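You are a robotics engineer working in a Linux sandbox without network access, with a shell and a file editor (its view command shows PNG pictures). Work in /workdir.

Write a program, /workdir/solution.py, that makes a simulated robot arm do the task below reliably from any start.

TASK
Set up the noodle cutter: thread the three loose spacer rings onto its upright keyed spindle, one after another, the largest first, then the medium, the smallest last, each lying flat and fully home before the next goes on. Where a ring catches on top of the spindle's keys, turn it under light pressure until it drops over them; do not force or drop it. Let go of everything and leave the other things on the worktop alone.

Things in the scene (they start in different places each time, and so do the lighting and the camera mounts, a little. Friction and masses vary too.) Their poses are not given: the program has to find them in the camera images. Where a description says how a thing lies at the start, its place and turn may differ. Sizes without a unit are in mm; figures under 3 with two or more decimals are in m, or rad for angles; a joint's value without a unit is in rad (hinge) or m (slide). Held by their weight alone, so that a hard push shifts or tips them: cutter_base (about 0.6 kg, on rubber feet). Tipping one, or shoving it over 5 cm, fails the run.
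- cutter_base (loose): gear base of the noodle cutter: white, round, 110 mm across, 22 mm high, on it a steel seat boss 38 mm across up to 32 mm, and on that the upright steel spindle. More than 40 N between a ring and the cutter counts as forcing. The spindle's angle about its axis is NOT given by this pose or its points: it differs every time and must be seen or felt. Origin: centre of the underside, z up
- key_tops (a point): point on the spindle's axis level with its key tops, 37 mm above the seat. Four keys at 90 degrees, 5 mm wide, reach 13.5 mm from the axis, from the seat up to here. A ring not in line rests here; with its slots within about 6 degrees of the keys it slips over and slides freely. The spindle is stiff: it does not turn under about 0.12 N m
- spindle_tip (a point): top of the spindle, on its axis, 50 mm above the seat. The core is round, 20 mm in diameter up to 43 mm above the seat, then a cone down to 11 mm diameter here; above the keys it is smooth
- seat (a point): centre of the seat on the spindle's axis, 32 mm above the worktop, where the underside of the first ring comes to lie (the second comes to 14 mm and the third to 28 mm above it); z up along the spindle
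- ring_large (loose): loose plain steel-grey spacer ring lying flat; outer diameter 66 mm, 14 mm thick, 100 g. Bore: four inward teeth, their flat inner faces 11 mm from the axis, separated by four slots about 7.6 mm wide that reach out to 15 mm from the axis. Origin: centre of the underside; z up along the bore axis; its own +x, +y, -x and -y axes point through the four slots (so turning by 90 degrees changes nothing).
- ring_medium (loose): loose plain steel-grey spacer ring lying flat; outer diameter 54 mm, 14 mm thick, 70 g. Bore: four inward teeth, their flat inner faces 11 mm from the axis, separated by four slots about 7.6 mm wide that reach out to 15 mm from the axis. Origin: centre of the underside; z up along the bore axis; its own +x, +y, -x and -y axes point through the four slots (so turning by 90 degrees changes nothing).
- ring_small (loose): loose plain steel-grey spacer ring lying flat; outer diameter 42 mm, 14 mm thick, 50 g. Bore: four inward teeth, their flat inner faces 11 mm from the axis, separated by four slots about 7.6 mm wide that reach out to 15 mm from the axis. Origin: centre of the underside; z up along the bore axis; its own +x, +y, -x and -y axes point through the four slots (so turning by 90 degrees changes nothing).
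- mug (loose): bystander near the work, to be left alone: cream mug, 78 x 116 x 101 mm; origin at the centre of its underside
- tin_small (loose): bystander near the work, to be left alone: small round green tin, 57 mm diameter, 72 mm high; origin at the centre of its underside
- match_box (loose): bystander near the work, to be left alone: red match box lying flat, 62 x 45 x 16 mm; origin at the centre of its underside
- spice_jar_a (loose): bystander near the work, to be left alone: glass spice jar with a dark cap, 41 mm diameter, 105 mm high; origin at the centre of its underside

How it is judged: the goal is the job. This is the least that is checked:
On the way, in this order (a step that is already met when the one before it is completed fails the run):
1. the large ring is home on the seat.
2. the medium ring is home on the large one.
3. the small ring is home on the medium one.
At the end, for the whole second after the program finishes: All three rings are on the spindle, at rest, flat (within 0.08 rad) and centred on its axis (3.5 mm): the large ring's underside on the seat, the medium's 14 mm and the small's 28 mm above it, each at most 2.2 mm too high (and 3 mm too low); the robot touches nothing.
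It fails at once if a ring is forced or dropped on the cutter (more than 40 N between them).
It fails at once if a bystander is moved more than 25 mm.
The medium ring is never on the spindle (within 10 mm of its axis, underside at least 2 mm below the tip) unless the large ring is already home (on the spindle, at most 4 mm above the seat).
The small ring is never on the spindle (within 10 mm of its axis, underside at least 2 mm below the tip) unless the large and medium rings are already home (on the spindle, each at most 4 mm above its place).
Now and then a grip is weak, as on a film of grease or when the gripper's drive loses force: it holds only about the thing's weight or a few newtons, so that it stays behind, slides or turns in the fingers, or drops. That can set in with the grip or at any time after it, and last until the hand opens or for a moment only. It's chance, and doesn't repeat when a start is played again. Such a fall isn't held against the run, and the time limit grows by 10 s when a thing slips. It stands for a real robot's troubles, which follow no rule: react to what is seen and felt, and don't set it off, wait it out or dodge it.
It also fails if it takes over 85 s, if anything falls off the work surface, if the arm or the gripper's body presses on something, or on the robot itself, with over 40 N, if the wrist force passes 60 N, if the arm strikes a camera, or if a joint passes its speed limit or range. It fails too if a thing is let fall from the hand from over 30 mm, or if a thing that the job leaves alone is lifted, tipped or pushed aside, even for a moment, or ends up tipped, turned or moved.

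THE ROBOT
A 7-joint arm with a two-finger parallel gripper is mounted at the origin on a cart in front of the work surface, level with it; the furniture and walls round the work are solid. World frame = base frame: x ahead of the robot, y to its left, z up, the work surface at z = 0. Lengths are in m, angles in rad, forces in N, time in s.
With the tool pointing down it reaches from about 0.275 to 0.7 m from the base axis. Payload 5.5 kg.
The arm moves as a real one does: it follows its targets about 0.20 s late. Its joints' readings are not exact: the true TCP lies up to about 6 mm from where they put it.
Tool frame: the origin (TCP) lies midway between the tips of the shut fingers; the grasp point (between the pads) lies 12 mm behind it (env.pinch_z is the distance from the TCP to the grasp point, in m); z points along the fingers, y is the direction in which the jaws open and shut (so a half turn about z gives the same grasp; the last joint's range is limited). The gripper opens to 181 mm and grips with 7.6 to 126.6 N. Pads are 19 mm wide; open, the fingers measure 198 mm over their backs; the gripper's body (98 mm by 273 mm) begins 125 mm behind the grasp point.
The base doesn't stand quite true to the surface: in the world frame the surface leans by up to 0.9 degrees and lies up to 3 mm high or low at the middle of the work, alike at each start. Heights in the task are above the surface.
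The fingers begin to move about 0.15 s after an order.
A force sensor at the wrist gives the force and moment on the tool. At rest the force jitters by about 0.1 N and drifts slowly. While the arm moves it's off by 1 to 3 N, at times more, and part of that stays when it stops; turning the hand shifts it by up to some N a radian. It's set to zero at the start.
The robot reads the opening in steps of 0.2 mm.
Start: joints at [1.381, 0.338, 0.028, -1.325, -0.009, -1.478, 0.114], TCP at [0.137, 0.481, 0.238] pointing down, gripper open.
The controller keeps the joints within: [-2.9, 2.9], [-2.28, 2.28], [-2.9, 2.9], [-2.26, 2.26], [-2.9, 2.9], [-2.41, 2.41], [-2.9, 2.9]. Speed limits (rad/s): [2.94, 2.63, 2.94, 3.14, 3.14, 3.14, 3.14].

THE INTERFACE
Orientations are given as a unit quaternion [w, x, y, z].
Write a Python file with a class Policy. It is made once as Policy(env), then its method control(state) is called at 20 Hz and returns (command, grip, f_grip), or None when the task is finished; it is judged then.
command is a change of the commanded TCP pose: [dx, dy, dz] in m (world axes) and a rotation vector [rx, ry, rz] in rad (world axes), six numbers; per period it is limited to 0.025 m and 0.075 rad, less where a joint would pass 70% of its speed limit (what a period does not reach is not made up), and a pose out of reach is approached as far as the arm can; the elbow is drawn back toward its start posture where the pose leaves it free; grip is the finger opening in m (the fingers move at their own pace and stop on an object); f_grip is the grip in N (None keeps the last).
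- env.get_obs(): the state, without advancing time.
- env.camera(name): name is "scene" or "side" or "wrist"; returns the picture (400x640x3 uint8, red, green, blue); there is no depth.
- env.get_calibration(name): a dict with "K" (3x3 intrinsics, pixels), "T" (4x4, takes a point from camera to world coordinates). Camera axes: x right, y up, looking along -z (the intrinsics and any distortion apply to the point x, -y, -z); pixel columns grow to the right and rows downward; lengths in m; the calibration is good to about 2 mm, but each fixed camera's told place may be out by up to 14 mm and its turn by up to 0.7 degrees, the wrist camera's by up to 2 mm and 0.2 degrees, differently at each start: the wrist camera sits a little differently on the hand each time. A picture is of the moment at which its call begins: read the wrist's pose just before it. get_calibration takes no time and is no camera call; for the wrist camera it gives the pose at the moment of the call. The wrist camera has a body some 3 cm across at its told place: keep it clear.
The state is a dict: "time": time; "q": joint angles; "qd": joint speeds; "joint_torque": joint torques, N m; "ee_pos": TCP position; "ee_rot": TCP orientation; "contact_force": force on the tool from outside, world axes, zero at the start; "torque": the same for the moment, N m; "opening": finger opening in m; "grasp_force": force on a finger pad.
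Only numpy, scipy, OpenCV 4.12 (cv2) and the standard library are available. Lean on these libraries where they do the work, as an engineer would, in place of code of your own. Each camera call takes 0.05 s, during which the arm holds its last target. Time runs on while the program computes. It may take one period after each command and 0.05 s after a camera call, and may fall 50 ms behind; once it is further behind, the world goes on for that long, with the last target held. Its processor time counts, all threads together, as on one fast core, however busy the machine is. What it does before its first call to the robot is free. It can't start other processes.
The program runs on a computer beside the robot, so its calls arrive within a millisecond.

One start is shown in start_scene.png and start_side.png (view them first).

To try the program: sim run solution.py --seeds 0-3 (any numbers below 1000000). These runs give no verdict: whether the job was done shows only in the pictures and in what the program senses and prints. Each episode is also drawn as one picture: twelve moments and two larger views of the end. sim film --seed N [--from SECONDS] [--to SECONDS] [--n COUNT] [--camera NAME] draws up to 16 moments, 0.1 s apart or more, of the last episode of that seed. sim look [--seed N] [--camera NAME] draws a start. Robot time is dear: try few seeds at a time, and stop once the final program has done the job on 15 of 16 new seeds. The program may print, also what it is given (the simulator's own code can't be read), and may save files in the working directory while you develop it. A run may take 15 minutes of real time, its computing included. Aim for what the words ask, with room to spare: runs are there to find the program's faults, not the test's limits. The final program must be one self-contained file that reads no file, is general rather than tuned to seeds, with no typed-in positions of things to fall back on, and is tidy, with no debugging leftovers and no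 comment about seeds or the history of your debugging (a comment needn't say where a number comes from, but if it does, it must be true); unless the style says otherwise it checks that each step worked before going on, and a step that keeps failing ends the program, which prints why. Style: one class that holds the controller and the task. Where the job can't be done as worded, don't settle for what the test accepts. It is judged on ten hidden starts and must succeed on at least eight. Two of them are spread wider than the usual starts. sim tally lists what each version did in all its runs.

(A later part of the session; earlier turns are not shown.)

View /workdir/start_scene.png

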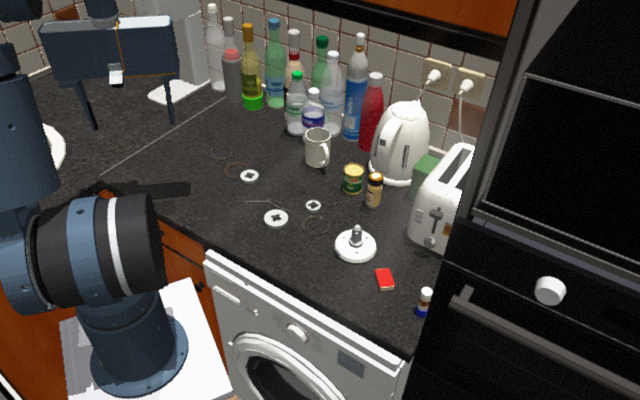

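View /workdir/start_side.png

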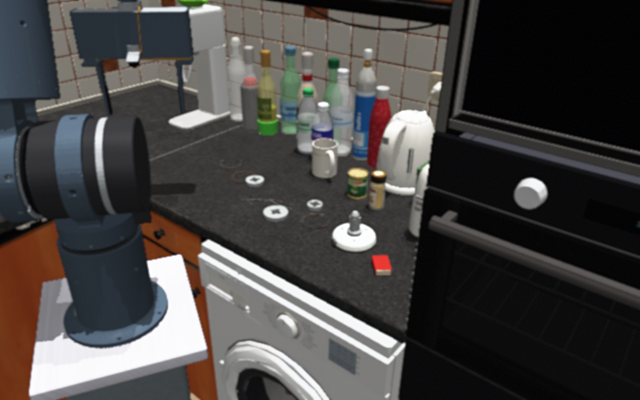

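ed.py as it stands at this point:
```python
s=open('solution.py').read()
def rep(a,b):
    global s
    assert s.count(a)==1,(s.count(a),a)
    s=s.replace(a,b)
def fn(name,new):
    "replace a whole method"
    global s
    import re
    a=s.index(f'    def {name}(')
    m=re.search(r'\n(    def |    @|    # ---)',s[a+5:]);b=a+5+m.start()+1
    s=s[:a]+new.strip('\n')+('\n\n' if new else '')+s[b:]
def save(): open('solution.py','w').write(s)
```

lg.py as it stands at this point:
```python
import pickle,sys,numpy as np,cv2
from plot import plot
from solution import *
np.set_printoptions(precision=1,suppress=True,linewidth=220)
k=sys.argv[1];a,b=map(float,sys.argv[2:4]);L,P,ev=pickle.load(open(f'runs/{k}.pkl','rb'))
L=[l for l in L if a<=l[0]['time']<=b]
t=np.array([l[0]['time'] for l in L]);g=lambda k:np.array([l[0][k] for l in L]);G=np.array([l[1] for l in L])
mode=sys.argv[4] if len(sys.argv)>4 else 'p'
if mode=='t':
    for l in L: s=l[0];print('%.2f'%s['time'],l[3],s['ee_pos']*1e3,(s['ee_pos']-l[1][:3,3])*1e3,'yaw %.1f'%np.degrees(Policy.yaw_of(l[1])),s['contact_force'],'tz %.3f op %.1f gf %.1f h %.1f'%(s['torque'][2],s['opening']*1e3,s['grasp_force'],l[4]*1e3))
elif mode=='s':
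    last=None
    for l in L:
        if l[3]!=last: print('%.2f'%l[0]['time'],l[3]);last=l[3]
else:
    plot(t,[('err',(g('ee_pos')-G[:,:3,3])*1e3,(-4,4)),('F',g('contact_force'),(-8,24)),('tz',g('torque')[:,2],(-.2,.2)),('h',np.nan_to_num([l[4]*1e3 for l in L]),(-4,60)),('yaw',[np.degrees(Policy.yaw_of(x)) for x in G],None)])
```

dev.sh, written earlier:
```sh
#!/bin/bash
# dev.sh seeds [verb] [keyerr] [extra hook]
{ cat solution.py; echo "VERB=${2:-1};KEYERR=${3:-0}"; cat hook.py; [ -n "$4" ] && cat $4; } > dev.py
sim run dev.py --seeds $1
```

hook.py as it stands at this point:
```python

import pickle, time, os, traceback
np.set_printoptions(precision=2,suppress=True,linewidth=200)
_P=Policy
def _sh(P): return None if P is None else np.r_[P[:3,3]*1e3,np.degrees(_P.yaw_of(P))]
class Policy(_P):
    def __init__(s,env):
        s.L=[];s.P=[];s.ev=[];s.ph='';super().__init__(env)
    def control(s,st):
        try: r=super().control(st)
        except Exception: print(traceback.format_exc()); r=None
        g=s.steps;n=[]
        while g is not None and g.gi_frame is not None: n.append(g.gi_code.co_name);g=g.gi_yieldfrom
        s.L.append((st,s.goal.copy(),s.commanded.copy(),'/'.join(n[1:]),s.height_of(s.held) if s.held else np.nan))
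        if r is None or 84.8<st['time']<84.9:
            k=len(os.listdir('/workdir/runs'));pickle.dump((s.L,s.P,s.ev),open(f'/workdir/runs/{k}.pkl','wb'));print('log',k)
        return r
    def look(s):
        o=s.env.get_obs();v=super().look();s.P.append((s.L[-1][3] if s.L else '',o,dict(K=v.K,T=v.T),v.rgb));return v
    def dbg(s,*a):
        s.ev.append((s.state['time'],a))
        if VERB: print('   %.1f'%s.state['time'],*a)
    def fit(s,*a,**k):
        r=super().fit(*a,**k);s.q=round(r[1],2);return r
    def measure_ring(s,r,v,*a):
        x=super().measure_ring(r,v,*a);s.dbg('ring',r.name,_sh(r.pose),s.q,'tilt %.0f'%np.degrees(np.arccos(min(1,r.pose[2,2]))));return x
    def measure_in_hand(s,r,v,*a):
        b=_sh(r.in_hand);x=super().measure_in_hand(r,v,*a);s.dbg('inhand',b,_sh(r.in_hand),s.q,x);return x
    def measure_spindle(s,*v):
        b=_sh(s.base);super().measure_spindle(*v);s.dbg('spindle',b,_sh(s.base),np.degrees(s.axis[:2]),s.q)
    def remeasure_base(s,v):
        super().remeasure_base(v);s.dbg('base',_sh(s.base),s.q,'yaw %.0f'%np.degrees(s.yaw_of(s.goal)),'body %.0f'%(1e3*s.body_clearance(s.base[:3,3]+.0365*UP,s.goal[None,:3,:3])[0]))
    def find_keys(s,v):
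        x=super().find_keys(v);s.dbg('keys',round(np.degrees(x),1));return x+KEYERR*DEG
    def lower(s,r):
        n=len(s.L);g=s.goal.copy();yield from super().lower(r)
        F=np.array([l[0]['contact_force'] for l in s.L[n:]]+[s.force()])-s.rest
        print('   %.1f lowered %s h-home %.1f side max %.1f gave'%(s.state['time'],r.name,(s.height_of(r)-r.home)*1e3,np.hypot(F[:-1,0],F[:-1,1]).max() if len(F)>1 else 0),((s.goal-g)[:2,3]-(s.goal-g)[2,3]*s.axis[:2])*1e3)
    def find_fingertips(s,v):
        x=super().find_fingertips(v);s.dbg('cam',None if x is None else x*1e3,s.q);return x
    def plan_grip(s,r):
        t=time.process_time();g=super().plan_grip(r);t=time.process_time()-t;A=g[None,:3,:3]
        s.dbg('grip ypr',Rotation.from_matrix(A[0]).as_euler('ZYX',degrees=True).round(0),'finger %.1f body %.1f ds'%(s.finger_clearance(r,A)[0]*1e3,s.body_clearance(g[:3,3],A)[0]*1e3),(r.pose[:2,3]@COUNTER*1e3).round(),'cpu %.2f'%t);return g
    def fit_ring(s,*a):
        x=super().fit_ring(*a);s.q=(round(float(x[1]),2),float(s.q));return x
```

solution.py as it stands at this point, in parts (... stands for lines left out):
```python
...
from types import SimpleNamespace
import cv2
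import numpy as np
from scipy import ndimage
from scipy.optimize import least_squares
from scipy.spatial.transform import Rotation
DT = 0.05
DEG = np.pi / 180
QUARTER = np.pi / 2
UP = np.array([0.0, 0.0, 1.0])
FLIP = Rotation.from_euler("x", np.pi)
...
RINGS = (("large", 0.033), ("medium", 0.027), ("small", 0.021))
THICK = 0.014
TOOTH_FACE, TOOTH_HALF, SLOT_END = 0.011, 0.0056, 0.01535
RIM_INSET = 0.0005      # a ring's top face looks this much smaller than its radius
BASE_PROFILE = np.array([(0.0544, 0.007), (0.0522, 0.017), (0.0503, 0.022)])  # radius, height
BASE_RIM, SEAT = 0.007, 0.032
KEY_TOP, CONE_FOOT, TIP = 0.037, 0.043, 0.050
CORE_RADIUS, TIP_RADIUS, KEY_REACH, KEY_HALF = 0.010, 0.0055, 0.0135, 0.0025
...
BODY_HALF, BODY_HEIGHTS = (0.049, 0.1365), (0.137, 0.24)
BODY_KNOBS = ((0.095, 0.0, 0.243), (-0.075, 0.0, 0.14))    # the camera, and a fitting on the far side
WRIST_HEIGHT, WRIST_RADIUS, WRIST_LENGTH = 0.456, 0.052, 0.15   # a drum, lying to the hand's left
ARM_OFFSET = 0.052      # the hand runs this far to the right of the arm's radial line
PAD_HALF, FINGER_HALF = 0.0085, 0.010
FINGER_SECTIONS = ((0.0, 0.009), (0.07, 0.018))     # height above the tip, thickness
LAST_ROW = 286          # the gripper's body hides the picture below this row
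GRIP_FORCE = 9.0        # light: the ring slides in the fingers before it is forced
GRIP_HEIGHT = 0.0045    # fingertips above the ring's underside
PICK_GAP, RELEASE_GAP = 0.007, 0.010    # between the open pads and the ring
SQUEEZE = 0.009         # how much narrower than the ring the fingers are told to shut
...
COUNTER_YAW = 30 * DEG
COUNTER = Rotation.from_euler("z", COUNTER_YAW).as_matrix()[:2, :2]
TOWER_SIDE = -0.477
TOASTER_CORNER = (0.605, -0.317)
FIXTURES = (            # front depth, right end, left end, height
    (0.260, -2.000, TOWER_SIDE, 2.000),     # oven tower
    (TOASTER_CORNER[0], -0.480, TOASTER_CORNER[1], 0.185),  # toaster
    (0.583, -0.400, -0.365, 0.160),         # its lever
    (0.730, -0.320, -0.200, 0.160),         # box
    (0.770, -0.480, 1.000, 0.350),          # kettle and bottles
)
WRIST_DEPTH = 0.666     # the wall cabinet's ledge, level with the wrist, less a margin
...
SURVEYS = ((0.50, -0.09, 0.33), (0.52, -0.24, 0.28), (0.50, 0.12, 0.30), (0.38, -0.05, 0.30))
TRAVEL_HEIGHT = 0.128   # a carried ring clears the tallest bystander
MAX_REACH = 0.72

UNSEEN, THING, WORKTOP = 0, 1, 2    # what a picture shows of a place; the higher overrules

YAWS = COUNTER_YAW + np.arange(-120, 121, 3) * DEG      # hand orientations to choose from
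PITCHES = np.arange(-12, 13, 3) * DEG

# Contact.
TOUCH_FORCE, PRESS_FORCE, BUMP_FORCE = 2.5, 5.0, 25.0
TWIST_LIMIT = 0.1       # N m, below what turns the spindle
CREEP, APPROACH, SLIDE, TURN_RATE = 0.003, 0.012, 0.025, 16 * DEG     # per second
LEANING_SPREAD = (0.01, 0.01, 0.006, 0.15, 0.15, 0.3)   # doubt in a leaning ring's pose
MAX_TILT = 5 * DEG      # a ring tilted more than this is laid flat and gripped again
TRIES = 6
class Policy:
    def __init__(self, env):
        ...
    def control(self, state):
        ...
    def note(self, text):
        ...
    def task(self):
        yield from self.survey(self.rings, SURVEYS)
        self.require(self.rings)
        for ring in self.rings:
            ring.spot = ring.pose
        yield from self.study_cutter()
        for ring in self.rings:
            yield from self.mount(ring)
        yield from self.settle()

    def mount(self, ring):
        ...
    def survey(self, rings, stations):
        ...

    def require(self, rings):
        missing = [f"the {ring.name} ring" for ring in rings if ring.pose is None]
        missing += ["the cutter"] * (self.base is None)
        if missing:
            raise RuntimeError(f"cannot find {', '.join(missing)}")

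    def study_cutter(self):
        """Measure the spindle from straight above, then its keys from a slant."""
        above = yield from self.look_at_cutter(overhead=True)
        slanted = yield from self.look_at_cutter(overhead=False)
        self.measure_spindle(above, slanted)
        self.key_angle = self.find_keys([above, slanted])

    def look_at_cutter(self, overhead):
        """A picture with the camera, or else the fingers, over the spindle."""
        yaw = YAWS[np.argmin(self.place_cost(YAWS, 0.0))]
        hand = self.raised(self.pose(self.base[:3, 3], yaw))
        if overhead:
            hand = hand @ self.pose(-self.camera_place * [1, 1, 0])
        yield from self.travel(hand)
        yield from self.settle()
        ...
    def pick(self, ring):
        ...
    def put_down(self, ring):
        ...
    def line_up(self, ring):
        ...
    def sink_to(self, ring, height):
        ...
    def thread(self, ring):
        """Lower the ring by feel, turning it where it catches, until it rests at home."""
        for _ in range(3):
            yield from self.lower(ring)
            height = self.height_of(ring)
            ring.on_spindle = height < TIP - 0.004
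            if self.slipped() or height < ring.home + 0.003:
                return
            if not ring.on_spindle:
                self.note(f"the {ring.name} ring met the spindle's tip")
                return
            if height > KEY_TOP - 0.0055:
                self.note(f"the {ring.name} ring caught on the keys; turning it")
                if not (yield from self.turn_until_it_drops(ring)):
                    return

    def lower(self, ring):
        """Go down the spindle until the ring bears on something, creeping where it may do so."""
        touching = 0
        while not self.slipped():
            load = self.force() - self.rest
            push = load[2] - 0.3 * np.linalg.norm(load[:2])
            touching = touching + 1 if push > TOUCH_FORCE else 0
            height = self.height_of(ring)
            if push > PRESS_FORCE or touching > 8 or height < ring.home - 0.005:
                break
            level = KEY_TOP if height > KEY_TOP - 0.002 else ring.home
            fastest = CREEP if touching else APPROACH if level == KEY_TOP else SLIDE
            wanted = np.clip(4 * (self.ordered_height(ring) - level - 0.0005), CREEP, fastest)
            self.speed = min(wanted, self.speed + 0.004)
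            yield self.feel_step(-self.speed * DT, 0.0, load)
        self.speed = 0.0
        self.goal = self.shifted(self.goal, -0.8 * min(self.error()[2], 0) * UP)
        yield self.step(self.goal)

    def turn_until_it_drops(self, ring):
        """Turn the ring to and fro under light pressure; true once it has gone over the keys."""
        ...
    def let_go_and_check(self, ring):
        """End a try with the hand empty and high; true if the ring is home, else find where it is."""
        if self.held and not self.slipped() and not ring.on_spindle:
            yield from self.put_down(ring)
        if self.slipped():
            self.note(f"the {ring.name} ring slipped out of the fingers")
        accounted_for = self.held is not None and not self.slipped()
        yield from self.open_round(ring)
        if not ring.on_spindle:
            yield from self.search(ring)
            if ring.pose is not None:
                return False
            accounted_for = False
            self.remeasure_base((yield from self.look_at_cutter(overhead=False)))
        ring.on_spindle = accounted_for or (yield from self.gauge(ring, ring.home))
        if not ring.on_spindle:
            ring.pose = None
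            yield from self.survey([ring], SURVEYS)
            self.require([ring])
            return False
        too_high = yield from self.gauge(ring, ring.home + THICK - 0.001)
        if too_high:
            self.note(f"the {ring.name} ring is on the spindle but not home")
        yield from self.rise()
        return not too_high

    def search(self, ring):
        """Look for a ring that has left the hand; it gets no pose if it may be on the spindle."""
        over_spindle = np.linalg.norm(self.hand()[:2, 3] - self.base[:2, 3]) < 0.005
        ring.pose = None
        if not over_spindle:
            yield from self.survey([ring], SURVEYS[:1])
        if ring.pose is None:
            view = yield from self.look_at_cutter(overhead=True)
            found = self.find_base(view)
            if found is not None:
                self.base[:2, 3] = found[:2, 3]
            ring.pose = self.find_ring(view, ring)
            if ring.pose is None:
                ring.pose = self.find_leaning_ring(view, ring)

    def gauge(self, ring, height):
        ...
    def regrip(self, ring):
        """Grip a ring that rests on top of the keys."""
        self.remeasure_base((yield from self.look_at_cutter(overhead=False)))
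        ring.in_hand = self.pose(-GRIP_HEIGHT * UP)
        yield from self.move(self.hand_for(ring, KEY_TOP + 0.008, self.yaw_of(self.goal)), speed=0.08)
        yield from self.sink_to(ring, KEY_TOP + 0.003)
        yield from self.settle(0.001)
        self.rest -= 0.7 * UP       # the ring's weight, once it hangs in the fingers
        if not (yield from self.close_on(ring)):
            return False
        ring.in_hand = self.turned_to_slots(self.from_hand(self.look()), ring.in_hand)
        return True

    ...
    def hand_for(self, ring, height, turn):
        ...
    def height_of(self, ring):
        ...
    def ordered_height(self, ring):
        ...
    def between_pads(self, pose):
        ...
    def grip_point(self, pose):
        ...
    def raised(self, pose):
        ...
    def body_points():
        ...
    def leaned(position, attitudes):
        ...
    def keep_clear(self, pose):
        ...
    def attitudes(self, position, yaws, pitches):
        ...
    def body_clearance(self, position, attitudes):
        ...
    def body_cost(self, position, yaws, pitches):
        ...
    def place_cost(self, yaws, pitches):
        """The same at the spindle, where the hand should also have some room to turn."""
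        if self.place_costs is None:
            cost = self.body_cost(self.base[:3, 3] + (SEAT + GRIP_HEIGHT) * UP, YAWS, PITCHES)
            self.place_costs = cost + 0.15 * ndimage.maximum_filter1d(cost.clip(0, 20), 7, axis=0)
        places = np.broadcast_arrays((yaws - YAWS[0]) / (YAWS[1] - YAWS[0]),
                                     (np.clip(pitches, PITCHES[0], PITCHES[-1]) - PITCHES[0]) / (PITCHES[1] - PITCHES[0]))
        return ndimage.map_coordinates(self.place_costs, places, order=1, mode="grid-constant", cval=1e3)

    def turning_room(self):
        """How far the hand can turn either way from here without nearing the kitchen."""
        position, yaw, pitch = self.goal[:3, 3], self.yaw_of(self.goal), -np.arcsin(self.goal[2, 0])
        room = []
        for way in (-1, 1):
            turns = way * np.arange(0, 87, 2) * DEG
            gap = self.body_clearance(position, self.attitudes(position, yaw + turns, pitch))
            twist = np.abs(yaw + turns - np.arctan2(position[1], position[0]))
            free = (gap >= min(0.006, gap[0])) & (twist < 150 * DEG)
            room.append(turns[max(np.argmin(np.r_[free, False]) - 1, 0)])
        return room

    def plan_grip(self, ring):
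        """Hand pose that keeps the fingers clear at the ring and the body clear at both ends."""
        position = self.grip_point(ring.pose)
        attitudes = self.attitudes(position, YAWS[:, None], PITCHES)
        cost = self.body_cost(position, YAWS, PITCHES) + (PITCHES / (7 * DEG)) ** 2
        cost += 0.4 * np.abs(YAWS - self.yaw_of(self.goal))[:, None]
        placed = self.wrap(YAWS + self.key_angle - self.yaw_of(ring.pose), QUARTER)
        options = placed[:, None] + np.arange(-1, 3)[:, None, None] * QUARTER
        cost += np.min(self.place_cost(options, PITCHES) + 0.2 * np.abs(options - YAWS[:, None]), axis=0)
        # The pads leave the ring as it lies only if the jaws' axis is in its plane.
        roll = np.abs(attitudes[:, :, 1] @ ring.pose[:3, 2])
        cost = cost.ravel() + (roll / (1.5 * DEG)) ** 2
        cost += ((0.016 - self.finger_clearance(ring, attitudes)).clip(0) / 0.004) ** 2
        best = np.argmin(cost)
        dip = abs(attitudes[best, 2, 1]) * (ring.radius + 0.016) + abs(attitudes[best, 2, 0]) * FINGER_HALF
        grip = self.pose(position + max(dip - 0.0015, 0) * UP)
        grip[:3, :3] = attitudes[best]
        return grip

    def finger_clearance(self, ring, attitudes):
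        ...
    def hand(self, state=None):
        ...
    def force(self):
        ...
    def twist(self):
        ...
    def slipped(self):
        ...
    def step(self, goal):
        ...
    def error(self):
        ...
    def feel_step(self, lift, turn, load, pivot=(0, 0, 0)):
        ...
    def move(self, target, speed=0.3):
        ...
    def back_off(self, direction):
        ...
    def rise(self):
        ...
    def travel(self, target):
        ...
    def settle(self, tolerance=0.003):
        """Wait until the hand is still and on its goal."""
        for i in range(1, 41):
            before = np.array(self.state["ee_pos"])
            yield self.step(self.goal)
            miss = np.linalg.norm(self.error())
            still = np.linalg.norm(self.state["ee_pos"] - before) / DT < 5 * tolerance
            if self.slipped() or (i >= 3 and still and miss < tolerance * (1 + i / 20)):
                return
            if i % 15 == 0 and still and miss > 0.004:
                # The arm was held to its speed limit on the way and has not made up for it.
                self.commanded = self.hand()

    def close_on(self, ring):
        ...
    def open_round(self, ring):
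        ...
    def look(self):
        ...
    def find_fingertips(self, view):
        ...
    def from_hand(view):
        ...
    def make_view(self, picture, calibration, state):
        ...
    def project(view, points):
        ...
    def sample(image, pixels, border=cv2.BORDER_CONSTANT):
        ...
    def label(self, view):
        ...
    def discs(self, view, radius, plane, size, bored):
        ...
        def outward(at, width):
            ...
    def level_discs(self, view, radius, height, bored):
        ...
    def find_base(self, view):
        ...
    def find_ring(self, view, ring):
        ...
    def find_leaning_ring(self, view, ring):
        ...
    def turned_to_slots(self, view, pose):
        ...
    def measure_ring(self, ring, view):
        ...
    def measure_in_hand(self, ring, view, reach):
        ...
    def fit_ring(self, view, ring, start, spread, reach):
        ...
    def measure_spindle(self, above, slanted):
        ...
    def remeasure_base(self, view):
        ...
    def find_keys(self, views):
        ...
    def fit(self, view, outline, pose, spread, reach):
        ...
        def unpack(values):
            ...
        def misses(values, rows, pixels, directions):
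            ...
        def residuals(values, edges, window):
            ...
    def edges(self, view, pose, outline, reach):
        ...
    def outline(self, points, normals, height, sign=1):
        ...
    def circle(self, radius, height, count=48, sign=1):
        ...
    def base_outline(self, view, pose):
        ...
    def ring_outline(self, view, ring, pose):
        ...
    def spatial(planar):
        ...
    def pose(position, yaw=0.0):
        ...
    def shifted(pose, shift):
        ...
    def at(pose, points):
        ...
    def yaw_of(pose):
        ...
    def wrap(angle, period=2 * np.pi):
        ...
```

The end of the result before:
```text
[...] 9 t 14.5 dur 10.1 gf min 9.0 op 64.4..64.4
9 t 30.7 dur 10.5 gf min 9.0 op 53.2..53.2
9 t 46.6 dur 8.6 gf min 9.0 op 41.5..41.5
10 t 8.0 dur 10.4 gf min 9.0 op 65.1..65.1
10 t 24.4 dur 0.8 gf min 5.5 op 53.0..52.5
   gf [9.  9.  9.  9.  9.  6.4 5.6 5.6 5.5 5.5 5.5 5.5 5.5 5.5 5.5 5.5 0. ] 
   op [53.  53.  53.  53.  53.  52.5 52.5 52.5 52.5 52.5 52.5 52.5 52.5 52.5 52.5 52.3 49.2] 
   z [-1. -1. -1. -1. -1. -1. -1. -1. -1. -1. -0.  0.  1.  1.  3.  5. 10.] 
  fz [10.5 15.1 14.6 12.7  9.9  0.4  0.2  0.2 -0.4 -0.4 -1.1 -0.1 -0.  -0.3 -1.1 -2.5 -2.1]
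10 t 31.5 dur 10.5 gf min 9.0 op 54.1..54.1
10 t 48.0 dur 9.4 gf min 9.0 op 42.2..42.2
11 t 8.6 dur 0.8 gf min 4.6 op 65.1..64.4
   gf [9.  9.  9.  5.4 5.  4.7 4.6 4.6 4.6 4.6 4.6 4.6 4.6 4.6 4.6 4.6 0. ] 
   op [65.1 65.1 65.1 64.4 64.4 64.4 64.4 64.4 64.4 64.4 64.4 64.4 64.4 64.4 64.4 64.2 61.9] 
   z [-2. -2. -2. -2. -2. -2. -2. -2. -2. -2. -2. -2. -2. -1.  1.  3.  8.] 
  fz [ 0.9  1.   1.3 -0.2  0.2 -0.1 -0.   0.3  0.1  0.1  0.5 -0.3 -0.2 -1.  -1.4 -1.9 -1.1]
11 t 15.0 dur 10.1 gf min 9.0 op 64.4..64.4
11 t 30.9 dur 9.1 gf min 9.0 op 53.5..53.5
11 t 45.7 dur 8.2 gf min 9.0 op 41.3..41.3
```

```bash
cd /workdir; python3 - <<'E'
import ed,re
from ed import rep,fn
fn('study_cutter','''
    def study_cutter(self):
        """Measure the spindle from straight above, then its keys from a slant."""
        above = yield from self.look_from_above()
        yield from self.travel(self.over_cutter([0.0]))
        yield from self.settle()
        slanted = self.look()
        self.measure_spindle(above, slanted)
        self.key_angle = self.find_keys([above, slanted])
''')
fn('look_at_cutter','''
    def look_from_above(self):
        """A picture with the camera straight over the spindle."""
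        yield from self.travel(self.over_cutter([0.0]) @ self.pose(-self.camera_place * [1, 1, 0]))
        yield from self.settle()
        return self.look()

    def return_to_cutter(self):
        """Bring the empty fingers over the spindle and check where it stands."""
        yield from self.travel(self.over_cutter(PITCHES))
        yield from self.settle()
        self.remeasure_base(self.look())
''')
rep("view = yield from self.look_at_cutter(overhead=True)","view = yield from self.look_from_above()")
ed.s=ed.s.replace("self.remeasure_base((yield from self.look_at_cutter(overhead=False)))","yield from self.return_to_cutter()")
rep("""        ring.in_hand = self.pose(-GRIP_HEIGHT * UP)
        yield from self.move(self.hand_for(ring, KEY_TOP + 0.008, self.yaw_of(self.goal)), speed=0.08)
""","""        ring.in_hand = np.linalg.inv(self.goal) @ self.pose(self.goal[:3, 3] - GRIP_HEIGHT * UP)
        yield from self.move(self.hand_for(ring, KEY_TOP + 0.008, 0.0), speed=0.08)
""")
rep("    def turning_room(self):",'''    def over_cutter(self, pitches):
        """The roomiest pose, with one of these pitches, for the empty hand over the spindle."""
        cost = self.place_cost(YAWS[:, None], pitches) + np.square(np.divide(pitches, EASY_PITCH))
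        row, column = np.unravel_index(np.argmin(cost), cost.shape)
        pose = self.pose(self.base[:3, 3])
        pose[:3, :3] = Rotation.from_euler("ZY", [YAWS[row], pitches[column]]).as_matrix()
        return self.raised(pose)

    def turning_room(self):''')
rep("(PITCHES / (7 * DEG)) ** 2","(PITCHES / EASY_PITCH) ** 2")
rep("PITCHES = np.arange(-12, 13, 3) * DEG\n","PITCHES = np.arange(-12, 13, 3) * DEG\nEASY_PITCH = 7 * DEG\n")
rep("""            yield from self.lower(ring)
            height = self.height_of(ring)
            ring.on_spindle = height < TIP - 0.004
            if self.slipped() or height < ring.home + 0.003:
                return
""","""            touched = yield from self.lower(ring)
            height = self.height_of(ring)
            ring.on_spindle = height < TIP - 0.004
            if touched and ring.home == 0 and abs(height) < 0.004:
                self.base[2, 3] += 0.7 * height     # touch knows the seat's height better than sight
            if self.slipped() or height < ring.home + 0.004:
                return
""")
rep('''"""Go down the spindle until the ring bears on something, creeping where it may do so."""''','''"""Go down the spindle, creeping where the ring may meet something; true if it does."""''')
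rep("""        yield self.step(self.goal)

    def turn_until""","""        yield self.step(self.goal)
        return touching > 0

    def turn_until""")
rep("ring.home + THICK - 0.001","ring.home + THICK")
rep("""        places = np.broadcast_arrays((yaws - YAWS[0]) / (YAWS[1] - YAWS[0]),
                                     (np.clip(pitches, PITCHES[0], PITCHES[-1]) - PITCHES[0]) / (PITCHES[1] - PITCHES[0]))
""","""        places = np.broadcast_arrays((yaws - YAWS[0]) / (YAWS[1] - YAWS[0]),
                                     np.interp(pitches, PITCHES, range(len(PITCHES))))
""")
ed.save()
h=open('hook.py').read()
h=h.replace("yield from super().lower(r)","x=yield from super().lower(r)").replace("*s.axis[:2])*1e3)\n","*s.axis[:2])*1e3)\n        return x\n")
open('hook.py','w').write(h)
E
python3 -m pyflakes solution.py 2>&1 | head; awk 'length>116' solution.py
(echo "DROPS=dict(small=(.005,.062))"; cat drop.py; echo "    def line_up(s,r):
        if r.name=='small' and not hasattr(s,'k'): s.k=1; s.key_angle+=.5
        return (yield from super().line_up(r))") > x.py; ./dev.sh 9 0 0 x.py; sim run solution.py --seeds 100-103
cat > ends.py <<'E'
import sys,cv2,glob,os,numpy as np
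Z=[]
for s in sys.argv[1:]:
    f=max(glob.glob(f'pics/film_*_{s}.png'),key=os.path.getmtime);im=cv2.imread(f)
    z=np.hstack([cv2.resize(im[20:225,40:300],(380,300)),cv2.resize(im[470:675,940:1200],(380,300)),im[750:1050,160:460],cv2.resize(im[825:1075,780:1080],(360,300))]);Z.append(cv2.putText(z,s,(5,290),0,.8,(0,255,255),2))
cv2.imwrite('m.png',np.vstack(Z))
E
python3 ends.py 9 100 101 102 103
```

View /workdir/m.png

```text
seed 9: ran (73.23 s, 0.23 s of it while the program computed)
  peaks (forces smoothed over 0.04 s; joint_speed as a share of its limit): {'wrist_N': 16.72, 'joint_speed': 0.3}
  printed:
       16.6 lowered large h-home 3.1 side max 2.8 gave [ 0.02 -0.01]
     18.8 s  the large ring is home
       31.2 lowered medium h-home 0.7 side max 1.4 gave [ 0.01 -0.01]
     33.4 s  the medium ring is home
       INJECT 41.7667
     42.3 s  the small ring slipped out of the fingers
     48.0 s  the small ring is on the spindle but not home
       53.7 lowered small h-home -2.2 side max 0.6 gave [ 0.01 -0.01]
     55.2 s  the small ring is on the spindle but not home
       60.9 lowered small h-home -2.2 side max 0.6 gave [ 0.01 -0.01]
     62.4 s  the small ring is on the spindle but not home
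       65.6 lowered small h-home 8.6 side max 0.8 gave [ 0.01 -0.01]
     65.6 s  the small ring caught on the keys; turning it
       67.0 lowered small h-home 7.3 side max 6.0 gave [-0.2  -0.15]
     67.0 s  the small ring caught on the keys; turning it
       69.6 lowered small h-home 1.8 side max 6.0 gave [-0.23  0.59]
     71.6 s  the small ring is home
    All three rings are home.
    log 12
seed 9 drawn, picture: /workdir/pics/film_20_9.png
1 run
seed 100: ran (52.0 s, 0.15 s of it while the program computed)
  peaks (forces smoothed over 0.04 s; joint_speed as a share of its limit): {'wrist_N': 14.92, 'joint_speed': 0.3}
  printed:
     21.6 s  the large ring is home
     36.6 s  the medium ring is home
     50.4 s  the small ring is home
    All three rings are home.
seed 101: ran (51.46 s, 0.16 s of it while the program computed)
  peaks (forces smoothed over 0.04 s; joint_speed as a share of its limit): {'wrist_N': 16.04, 'joint_speed': 0.3}
  printed:
     19.6 s  the large ring is home
     35.5 s  the medium ring is home
     49.9 s  the small ring is home
    All three rings are home.
seed 102: ran (66.08 s, 0.13 s of it while the program computed)
  peaks (forces smoothed over 0.04 s; joint_speed as a share of its limit): {'wrist_N': 16.09, 'joint_speed': 0.4}
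  printed:
      8.8 s  the large ring slipped out of the fingers
     15.2 s  the large ring slipped out of the fingers
     32.8 s  the large ring is home
     49.1 s  the medium ring is home
     64.5 s  the small ring is home
    All three rings are home.
seed 103: ran (49.45 s, 0.15 s of it while the program computed)
  peaks (forces smoothed over 0.04 s; joint_speed as a share of its limit): {'wrist_N': 15.5, 'joint_speed': 0.51}
  printed:
     18.9 s  the large ring is home
     34.2 s  the medium ring is home
     47.9 s  the small ring is home
    All three rings are home.
seed 100 drawn, picture: /workdir/pics/film_24_100.png
seed 101 drawn, picture: /workdir/pics/film_24_101.png
seed 102 drawn, picture: /workdir/pics/film_24_102.png
seed 103 drawn, picture: /workdir/pics/film_24_103.png
4 run
```

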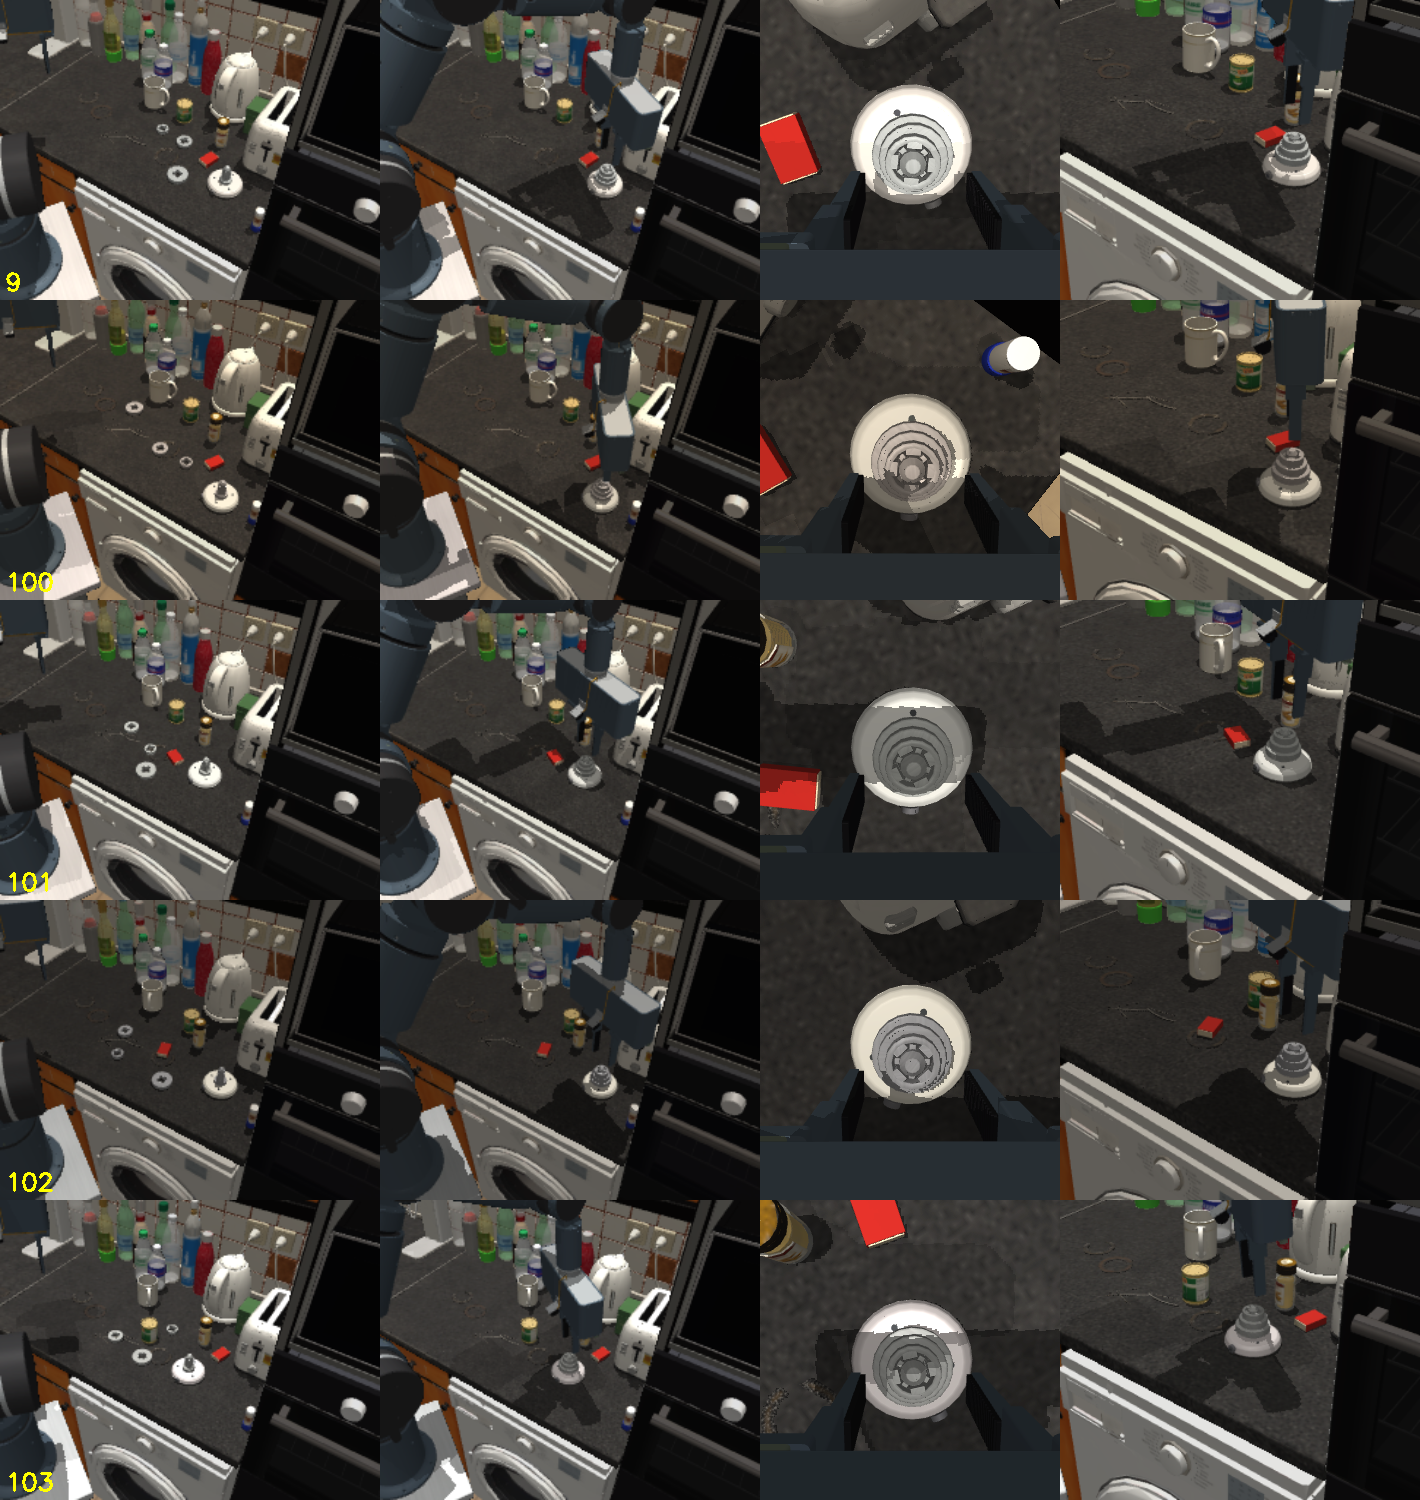

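```bash
cd /workdir; python3 lg.py 12 49.8 54 t | awk 'NR%2==0' | cut -c1-150; echo; python3 lg.py 12 57.3 61 t | awk 'NR%4==0' | cut -c1-150; echo; python3 lg.py 12 64.6 69.7 t | awk 'NR%2==0' | cut -c1-160
```

```text
49.88 mount/regrip/sink_to [602.7  -1.5  73.1] [0.2 0.3 3.7] yaw 15.0 [-1.1 -0.8 -0.2] tz 0.018 op 61.9 gf 0.0 h nan
49.98 mount/regrip/sink_to [602.5  -1.5  71.6] [0.1 0.4 3.4] yaw 15.0 [-1.1 -0.9 -0. ] tz 0.018 op 61.9 gf 0.0 h nan
50.08 mount/regrip/settle [602.4  -1.5  70.4] [-0.   0.4  2.2] yaw 15.0 [-1.2 -1.2 -0.5] tz 0.027 op 61.9 gf 0.0 h nan
50.18 mount/regrip/settle [602.3  -1.5  69.3] [-0.1  0.4  1.1] yaw 15.0 [-0.8 -1.1 -0.2] tz 0.032 op 61.9 gf 0.0 h nan
50.28 mount/regrip/close_on [602.3  -1.5  68.8] [-0.2  0.4  0.6] yaw 15.0 [-0.9 -1.  -0. ] tz 0.019 op 61.9 gf 0.0 h nan
50.38 mount/regrip/close_on [602.3  -1.4  68.7] [-0.1  0.4  0.5] yaw 15.0 [-1.  -1.  -0.1] tz 0.027 op 61.9 gf 0.0 h nan
50.48 mount/regrip/close_on [602.3  -1.4  68.7] [-0.1  0.4  0.5] yaw 15.0 [-1.1 -1.1  0.2] tz 0.032 op 57.2 gf 0.0 h nan
50.58 mount/regrip/close_on [602.3  -1.4  68.6] [-0.1  0.4  0.4] yaw 15.0 [-1.1 -1.1 -0. ] tz 0.032 op 41.5 gf 9.0 h nan
50.73 mount/thread/lower/lower [602.3  -1.4  68.6] [-0.1  0.4  0.7] yaw 15.0 [-1.1 -1.  -0.2] tz 0.067 op 41.0 gf 7.6 h 37.1
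50.83 mount/thread/lower/lower [602.2  -1.4  68.6] [-0.2  0.4  1. ] yaw 15.0 [-0.9 -0.9  0.2] tz 0.026 op 41.0 gf 2.3 h 37.1
50.93 mount/thread/lower/lower [602.2  -1.4  68.5] [-0.2  0.4  1.2] yaw 15.0 [-1.3 -1.2 -0.1] tz 0.026 op 41.0 gf 2.3 h 37.0
51.03 mount/thread/lower/lower [602.4  -1.4  68.4] [-0.   0.5  1.4] yaw 15.0 [-1.  -1.1  0.2] tz 0.012 op 41.0 gf 2.3 h 36.9
51.13 mount/thread/lower/lower [602.4  -1.4  68.1] [0.  0.5 1.4] yaw 15.0 [-1.  -1.1  0.2] tz 0.027 op 41.0 gf 2.3 h 36.6
51.23 mount/thread/lower/lower [602.3  -1.4  67.5] [-0.1  0.5  1.1] yaw 15.0 [-0.9 -1.3 -0.3] tz 0.030 op 41.0 gf 2.3 h 36.0
51.33 mount/thread/lower/lower [602.2  -1.4  67.1] [-0.2  0.5  1. ] yaw 15.0 [-1.  -1.3 -0.1] tz 0.021 op 41.0 gf 2.3 h 35.6
51.43 mount/thread/lower/lower [602.3  -1.3  66.9] [-0.2  0.5  1.1] yaw 15.0 [-0.9 -1.1  0.1] tz 0.029 op 41.0 gf 2.3 h 35.4
51.53 mount/thread/lower/lower [602.3  -1.3  66.6] [-0.1  0.5  1.1] yaw 15.0 [-0.9 -1.1 -0.1] tz 0.032 op 41.0 gf 2.3 h 35.1
51.63 mount/thread/lower/lower [602.4  -1.3  66.4] [-0.1  0.6  1.4] yaw 15.0 [-1.  -1.3  0.2] tz 0.027 op 41.0 gf 2.3 h 34.9
51.73 mount/thread/lower/lower [602.4  -1.3  66.1] [-0.1  0.6  2.3] yaw 15.0 [-0.9 -1.3  0.2] tz 0.022 op 41.0 gf 2.3 h 34.5
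51.83 mount/thread/lower/lower [602.4  -1.3  65.5] [-0.1  0.6  3.1] yaw 15.0 [-1.5 -0.8 -0.2] tz 0.022 op 41.0 gf 2.3 h 34.0
51.93 mount/thread/lower/lower [602.5  -1.2  64.5] [-0.   0.7  3. ] yaw 15.0 [-0.8 -0.6  0.1] tz 0.032 op 41.0 gf 2.3 h 33.0
52.03 mount/thread/lower/lower [602.4  -1.2  63.3] [-0.1  0.7  2.3] yaw 15.0 [-1.1 -1.5 -0.2] tz 0.028 op 41.0 gf 2.3 h 31.7
52.13 mount/thread/lower/lower [602.4  -1.2  62.2] [-0.2  0.7  1.6] yaw 15.0 [-0.7 -0.9 -0.2] tz 0.021 op 41.0 gf 2.3 h 30.7
52.23 mount/thread/lower/lower [602.4  -1.7  61.6] [-0.1  0.2  1.2] yaw 15.0 [-1.  -0.9  0.1] tz 0.024 op 41.0 gf 2.3 h 30.1
52.33 mount/thread/lower/lower [602.5  -1.9  61.2] [-0.1  0.   1.1] yaw 15.0 [-1.1 -0.8  0.2] tz 0.020 op 41.0 gf 2.3 h 29.7
52.43 mount/thread/lower/lower [602.5  -2.   60.9] [ 0.  -0.1  1.2] yaw 15.0 [-1.1 -0.9  0.2] tz 0.010 op 41.0 gf 2.3 h 29.4
52.53 mount/thread/lower/lower [602.6  -2.   60.6] [ 0.  -0.1  1.1] yaw 15.0 [-0.9 -1.  -0. ] tz 0.021 op 41.0 gf 2.3 h 29.1
52.63 mount/thread/lower/lower [602.6  -2.   60.2] [ 0.  -0.1  1.1] yaw 15.0 [-0.9 -0.9 -0. ] tz 0.015 op 41.0 gf 2.3 h 28.7
52.73 mount/thread/lower/lower [602.6  -2.   59.9] [ 0.  -0.1  1.1] yaw 15.0 [-0.9 -1.   0. ] tz 0.038 op 41.0 gf 2.3 h 28.4
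52.83 mount/thread/lower/lower [602.6  -2.   59.6] [ 0.  -0.1  1.1] yaw 15.0 [-0.9 -1.   0.1] tz 0.030 op 41.0 gf 2.3 h 28.1
52.93 mount/thread/lower/lower [602.6  -1.9  59.3] [ 0.  -0.   1.1] yaw 15.0 [-1.1 -1.2 -0.1] tz 0.029 op 41.0 gf 2.3 h 27.8
53.03 mount/thread/lower/lower [602.6  -1.9  59. ] [ 0.  -0.   1.1] yaw 15.0 [-1.1 -1.3 -0.4] tz 0.021 op 41.0 gf 2.3 h 27.5
53.13 mount/thread/lower/lower [602.6  -1.9  58.7] [0.  0.  1.1] yaw 15.0 [-0.9 -1.   0. ] tz 0.016 op 41.0 gf 2.3 h 27.2
53.23 mount/thread/lower/lower [602.6  -2.3  58.4] [ 0.1 -0.3  1.1] yaw 15.0 [-1.  -0.7 -0.1] tz 0.037 op 41.0 gf 2.3 h 26.9
53.33 mount/thread/lower/lower [602.6  -2.2  58.1] [ 0.1 -0.3  1.1] yaw 15.0 [-0.8 -1.2 -0.6] tz 0.023 op 41.0 gf 2.3 h 26.6
53.43 mount/thread/lower/lower [602.6  -2.2  57.8] [ 0.1 -0.3  1.1] yaw 15.0 [-1.1 -1.3 -0.4] tz 0.027 op 41.0 gf 2.3 h 26.3
53.53 mount/thread/lower/lower [602.6  -2.2  57.5] [ 0.1 -0.3  1.1] yaw 15.0 [-1.  -1.2  0.2] tz 0.033 op 41.0 gf 2.6 h 26.0
53.63 mount/thread/lower/lower [602.8  -2.2  57.4] [ 0.2 -0.3  0.2] yaw 15.0 [-1.4 -1.2  4.2] tz 0.011 op 41.0 gf 3.4 h 25.8
53.73 mount/let_go_and_check/open_round [602.9  -2.2  57.3] [ 0.3 -0.3  0.2] yaw 15.0 [-1.6 -1.1  6.7] tz 0.020 op 41.0 gf 3.8 h nan
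53.83 mount/let_go_and_check/open_round [602.9  -2.2  57.3] [ 0.3 -0.3  0.2] yaw 15.0 [-1.4 -1.   6.8] tz 0.007 op 41.0 gf 3.8 h nan
53.93 mount/let_go_and_check/gauge/move [602.9  -2.2  57.3] [ 0.4  0.2 -1.4] yaw 15.0 [-1.1 -1.2 -0.3] tz 0.027 op 54.2 gf 0.0 h nan

57.48 mount/regrip/settle [602.3  -1.5  69. ] [-0.2  0.3  0.8] yaw 15.0 [-1.  -1.2 -0.1] tz 0.034 op 61.9 gf 0.0 h nan
57.68 mount/regrip/close_on [602.4  -1.5  68.7] [-0.   0.4  0.5] yaw 15.0 [-1.2 -1.  -0.2] tz 0.030 op 61.9 gf 0.0 h nan
57.88 mount/thread/lower/lower [602.4  -1.5  68.7] [-0.   0.4  0.6] yaw 15.0 [-1.2 -0.9 -0. ] tz 0.036 op 41.0 gf 9.0 h 37.2
58.13 mount/thread/lower/lower [602.5  -1.5  68.6] [-0.   0.3  1.2] yaw 15.0 [-1.3 -1.1  0.3] tz 0.037 op 41.0 gf 3.4 h 37.1
58.33 mount/thread/lower/lower [602.5  -1.6  68.1] [0.  0.3 1.3] yaw 15.0 [-0.9 -0.9  0.2] tz 0.030 op 41.0 gf 3.4 h 36.6
58.53 mount/thread/lower/lower [602.3  -1.7  67.2] [-0.2  0.2  1. ] yaw 15.0 [-1.1 -0.5  0.3] tz 0.017 op 41.0 gf 3.4 h 35.7
58.73 mount/thread/lower/lower [602.4  -1.8  66.8] [-0.1  0.1  1.1] yaw 15.0 [-0.9 -0.6  0.3] tz 0.009 op 41.0 gf 3.4 h 35.3
58.93 mount/thread/lower/lower [602.4  -1.5  66.2] [-0.1  0.3  1.7] yaw 15.0 [-1. -1.  0.] tz 0.016 op 41.0 gf 3.4 h 34.7
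59.13 mount/thread/lower/lower [602.6  -1.6  65.1] [-0.   0.3  3.2] yaw 15.0 [-0.7 -1.  -0.1] tz 0.037 op 41.0 gf 3.4 h 33.5
59.33 mount/thread/lower/lower [602.4  -1.8  62.7] [-0.2  0.1  1.9] yaw 15.0 [-0.9 -0.7  0.3] tz 0.016 op 41.0 gf 3.4 h 31.2
59.53 mount/thread/lower/lower [602.5  -1.8  61.4] [-0.1  0.1  1.2] yaw 15.0 [-1.  -1.2  0.1] tz 0.030 op 41.0 gf 3.4 h 29.9
59.73 mount/thread/lower/lower [602.6  -1.6  60.8] [0.  0.3 1.2] yaw 15.0 [-1.  -0.7  0.3] tz 0.041 op 41.0 gf 3.4 h 29.3
59.93 mount/thread/lower/lower [602.6  -1.7  60.1] [0.  0.2 1.1] yaw 15.0 [-0.8 -0.8 -0.1] tz 0.022 op 41.0 gf 3.4 h 28.6
60.13 mount/thread/lower/lower [602.6  -1.8  59.5] [-0.   0.1  1.1] yaw 15.0 [-1.  -0.6  0.1] tz 0.030 op 41.0 gf 3.4 h 28.0
60.33 mount/thread/lower/lower [602.6  -1.9  58.9] [0.  0.1 1.1] yaw 15.0 [-1.2 -0.9 -0. ] tz 0.026 op 41.0 gf 3.4 h 27.4
60.53 mount/thread/lower/lower [602.6  -2.   58.3] [ 0.  -0.   1.1] yaw 15.0 [-1.3 -0.9  0.1] tz 0.033 op 41.0 gf 3.4 h 26.8
60.73 mount/thread/lower/lower [602.6  -2.   57.7] [ 0.  -0.1  1.1] yaw 15.0 [-1.3 -1.   0.1] tz 0.033 op 41.0 gf 3.4 h 26.2
60.93 mount/let_go_and_check/open_round [602.8  -2.2  57.4] [ 0.2 -0.2  0.2] yaw 15.0 [-1.8 -0.9  6.3] tz 0.026 op 41.0 gf 4.5 h nan

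64.68 mount/regrip/settle [602.2  -1.5  69. ] [-0.2  0.3  0.8] yaw 15.0 [-0.8 -1.1 -0.3] tz 0.016 op 61.9 gf 0.0 h nan
64.78 mount/regrip/close_on [602.3  -1.5  68.7] [-0.1  0.4  0.5] yaw 15.0 [-0.9 -1.2  0. ] tz 0.041 op 61.9 gf 0.0 h nan
64.88 mount/regrip/close_on [602.3  -1.5  68.7] [-0.1  0.4  0.5] yaw 15.0 [-0.7 -1.   0. ] tz 0.025 op 61.9 gf 0.0 h nan
64.98 mount/regrip/close_on [602.3  -1.5  68.7] [-0.1  0.4  0.5] yaw 15.0 [-0.9 -1.2 -0. ] tz 0.034 op 48.5 gf 0.0 h nan
65.08 mount/thread/lower/lower [602.3  -1.5  68.7] [-0.1  0.4  0.6] yaw 15.0 [-0.8 -1.2  0.2] tz 0.021 op 41.0 gf 9.0 h 37.2
65.23 mount/thread/lower/lower [602.3  -1.5  68.7] [-0.1  0.4  0.9] yaw 15.0 [-0.8 -1.2  0.1] tz 0.021 op 41.0 gf 9.0 h 37.2
65.33 mount/thread/lower/lower [602.3  -1.5  68.7] [-0.1  0.4  1.3] yaw 15.0 [-0.7 -1.1 -0. ] tz 0.024 op 41.0 gf 9.0 h 37.2
65.43 mount/thread/lower/lower [602.8  -1.5  68.7] [0.4 0.4 1.5] yaw 15.0 [-0.7 -1.   0.2] tz 0.002 op 41.0 gf 9.0 h 37.2
65.53 mount/thread/lower/lower [602.8  -1.6  68.4] [0.4 0.3 0.3] yaw 15.0 [-1.6 -0.3  5.5] tz 0.022 op 41.0 gf 9.0 h 36.9
65.63 mount/thread/turn_until_it_drops [602.7  -1.7  68.1] [ 0.3  0.2 -0.2] yaw 13.4 [-0.5  0.5 10.8] tz 0.025 op 41.0 gf 9.0 h 36.5
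65.73 mount/thread/turn_until_it_drops [602.6  -1.6  68.1] [ 0.2  0.3 -0.3] yaw 11.8 [ 0.6 -0.6 10. ] tz 0.059 op 41.0 gf 9.0 h 36.6
65.83 mount/thread/turn_until_it_drops [602.2  -1.6  68.2] [-0.3  0.3 -0.3] yaw 10.2 [ 0.3 -0.9  6.8] tz 0.040 op 41.0 gf 9.0 h 36.6
65.93 mount/thread/turn_until_it_drops [601.3  -1.7  67.8] [-1.1  0.2 -0.7] yaw 8.6 [ 1.1 -0.3 10.5] tz 0.033 op 41.0 gf 9.0 h 36.3
66.03 mount/thread/turn_until_it_drops [600.5  -1.7  67.2] [-2.1  0.1 -1.4] yaw 7.0 [5.7 1.3 7.8] tz 0.069 op 41.0 gf 9.0 h 35.7
66.13 mount/thread/turn_until_it_drops [599.4  -1.5  66.4] [-3.3  0.2 -2.3] yaw 5.4 [4.5 1.2 5.5] tz 0.012 op 41.0 gf 9.0 h 34.9
66.23 mount/thread/turn_until_it_drops [599.2  -1.4  66.1] [-3.6  0.3 -2.6] yaw 3.8 [3.  1.6 3.5] tz 0.049 op 41.0 gf 9.0 h 34.5
66.33 mount/thread/turn_until_it_drops [599.8  -1.3  66. ] [-3.2  0.3 -2.5] yaw 3.7 [ 1.  -0.6 -0. ] tz 0.032 op 41.0 gf 9.0 h 34.5
66.43 mount/thread/turn_until_it_drops [600.6  -1.8  66.7] [-2.4 -0.1 -1.5] yaw 5.1 [-2.  -1.2 -1.2] tz 0.032 op 41.0 gf 9.0 h 35.1
66.53 mount/thread/turn_until_it_drops [601.5  -2.1  67.3] [-1.4 -0.4 -0.6] yaw 6.5 [-1.3 -0.7 -0.7] tz 0.021 op 41.0 gf 9.0 h 35.8
66.63 mount/thread/lower/lower [601.6  -2.1  67.5] [-1.3 -0.4 -0.1] yaw 6.5 [-1.5 -0.8 -0.8] tz 0.027 op 41.0 gf 9.0 h 36.0
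66.73 mount/thread/lower/lower [601.9  -0.7  67.2] [-1.   1.  -0.1] yaw 6.5 [-3.1 -3.4  2.2] tz 0.007 op 41.0 gf 9.0 h 35.7
66.83 mount/thread/lower/lower [602.2  -0.7  67. ] [-0.6  1.1 -0. ] yaw 6.5 [-5.7 -4.2  4.7] tz -0.009 op 41.0 gf 9.0 h 35.5
66.93 mount/thread/lower/lower [602.5  -0.8  66.8] [-0.3  1.1 -0. ] yaw 6.5 [-6.8 -3.1  6.2] tz 0.003 op 41.0 gf 9.0 h 35.3
67.03 mount/thread/turn_until_it_drops [602.5  -0.9  66.8] [-0.   1.  -0.1] yaw 4.9 [-7.3 -1.8  6.1] tz 0.004 op 41.0 gf 9.0 h 35.3
67.13 mount/thread/turn_until_it_drops [602.6  -0.9  66.8] [ 0.1  1.  -0.2] yaw 3.3 [-7.3 -2.   6. ] tz 0.027 op 41.0 gf 9.0 h 35.3
67.23 mount/thread/turn_until_it_drops [602.6  -0.9  66.8] [ 0.3  1.1 -0.2] yaw 1.7 [-6.7 -1.6  4.7] tz 0.024 op 41.0 gf 9.0 h 35.3
67.33 mount/thread/turn_until_it_drops [602.6  -1.   66.8] [ 0.4  0.9 -0.2] yaw 0.1 [-5.   0.6  2. ] tz 0.032 op 41.0 gf 9.0 h 35.3
67.43 mount/thread/turn_until_it_drops [602.1  -2.1  67.1] [-0.1 -0.2  0.3] yaw 0.1 [-2.5  0.4 -1.6] tz 0.018 op 41.0 gf 9.0 h 35.5
67.53 mount/thread/turn_until_it_drops [601.4  -3.1  67.4] [-0.8 -1.2  0.9] yaw 0.1 [-1.3  1.8 -0.9] tz 0.036 op 41.0 gf 9.0 h 35.9
67.63 mount/thread/turn_until_it_drops [601.4  -2.9  67.5] [-0.7 -1.   1.2] yaw 0.1 [-1.4 -0.5 -0.6] tz 0.032 op 41.0 gf 9.0 h 36.0
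67.73 mount/thread/turn_until_it_drops [601.9  -2.7  67.5] [-0.3 -0.8  1.4] yaw 0.1 [-3.3 -0.6 -0.8] tz 0.031 op 41.0 gf 9.0 h 36.0
67.83 mount/thread/turn_until_it_drops [602.1  -2.7  67.5] [ 0.  -0.8  1.6] yaw 0.1 [-4.7 -0.4 -0.3] tz 0.039 op 41.0 gf 9.0 h 36.0
67.93 mount/thread/turn_until_it_drops [602.4  -2.6  67.2] [ 0.4 -0.8  1.5] yaw 0.1 [-5.1  0.  -0. ] tz 0.028 op 41.0 gf 9.0 h 35.7
68.03 mount/thread/turn_until_it_drops [602.7  -2.6  66.9] [ 0.8 -0.8  1.5] yaw 0.1 [-5.4  0.3  0.2] tz 0.038 op 41.0 gf 9.0 h 35.4
68.13 mount/thread/turn_until_it_drops [603.2  -2.5  66.9] [ 1.4 -0.7  1.7] yaw 0.1 [-5.8 -0.1 -0.4] tz 0.027 op 41.0 gf 9.0 h 35.4
68.23 mount/thread/turn_until_it_drops [603.8  -1.6  66.8] [2.1 0.1 1.8] yaw 0.1 [-4.6 -0.9 -0.4] tz 0.021 op 41.0 gf 9.0 h 35.3
68.33 mount/thread/turn_until_it_drops [604.4  -0.1  66.6] [2.8 1.8 1.7] yaw -0.7 [-4.8 -3.3  0.6] tz 0.017 op 41.0 gf 9.0 h 35.1
68.43 mount/thread/turn_until_it_drops [604.5   0.   66.3] [3.  1.9 1.4] yaw -2.3 [-3.9 -4.3  1.1] tz 0.022 op 41.0 gf 9.0 h 34.8
68.53 mount/thread/turn_until_it_drops [603.2  -0.1  65.4] [1.8 1.9 0.8] yaw -2.3 [-4.1 -5.9  0.5] tz 0.028 op 41.0 gf 9.0 h 33.9
68.63 mount/thread/turn_until_it_drops [603.1  -0.1  65.2] [1.7 2.  0.9] yaw -3.7 [-4.6 -4.2  0.4] tz 0.037 op 41.0 gf 9.0 h 33.7
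68.73 mount/thread/turn_until_it_drops [602.8  -0.1  65. ] [1.5 2.1 0.9] yaw -5.1 [-4.5 -3.2 -0.2] tz 0.049 op 41.0 gf 9.0 h 33.5
68.83 mount/thread/lower/lower [602.6  -1.6  65. ] [1.4 0.6 1.3] yaw -5.8 [-4.1  0.4 -1. ] tz 0.047 op 41.0 gf 9.0 h 33.5
68.93 mount/thread/lower/lower [602.3  -3.2  65.2] [ 1.2 -1.1  2.5] yaw -5.8 [-4.1  2.4 -0.3] tz 0.089 op 41.0 gf 9.0 h 33.7
69.03 mount/thread/lower/lower [602.5  -3.7  65.4] [ 1.4 -1.7  3.6] yaw -5.8 [-4.1  1.6  0.1] tz 0.080 op 41.0 gf 9.0 h 33.8
69.13 mount/thread/lower/lower [602.1  -3.1  64.5] [ 1.  -1.1  3.4] yaw -5.8 [-3.6  2.2 -0.2] tz 0.099 op 41.0 gf 9.0 h 33.0
69.23 mount/thread/lower/lower [601.7  -2.7  63.1] [ 0.6 -0.8  2.4] yaw -5.8 [-2.3  1.8  0.3] tz 0.084 op 41.0 gf 9.0 h 31.6
69.33 mount/thread/lower/lower [601.4  -2.7  62.1] [ 0.3 -0.9  1.7] yaw -5.8 [-1.5  2.   0. ] tz 0.083 op 41.0 gf 9.0 h 30.6
69.43 mount/thread/lower/lower [601.3  -2.6  61.7] [ 0.2 -1.   1.6] yaw -5.8 [-0.5  4.3  3.5] tz 0.113 op 41.0 gf 9.0 h 30.2
69.53 mount/thread/lower/lower [601.2  -2.6  61.4] [ 0.1 -1.   0.3] yaw -5.8 [-0.2  4.9  5.8] tz 0.113 op 41.0 gf 9.0 h 29.9
69.63 mount/let_go_and_check/open_round [601.2  -2.6  61.2] [ 0.1 -1.   0.1] yaw -5.8 [1.  5.1 6.3] tz 0.110 op 41.0 gf 9.0 h nan
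```

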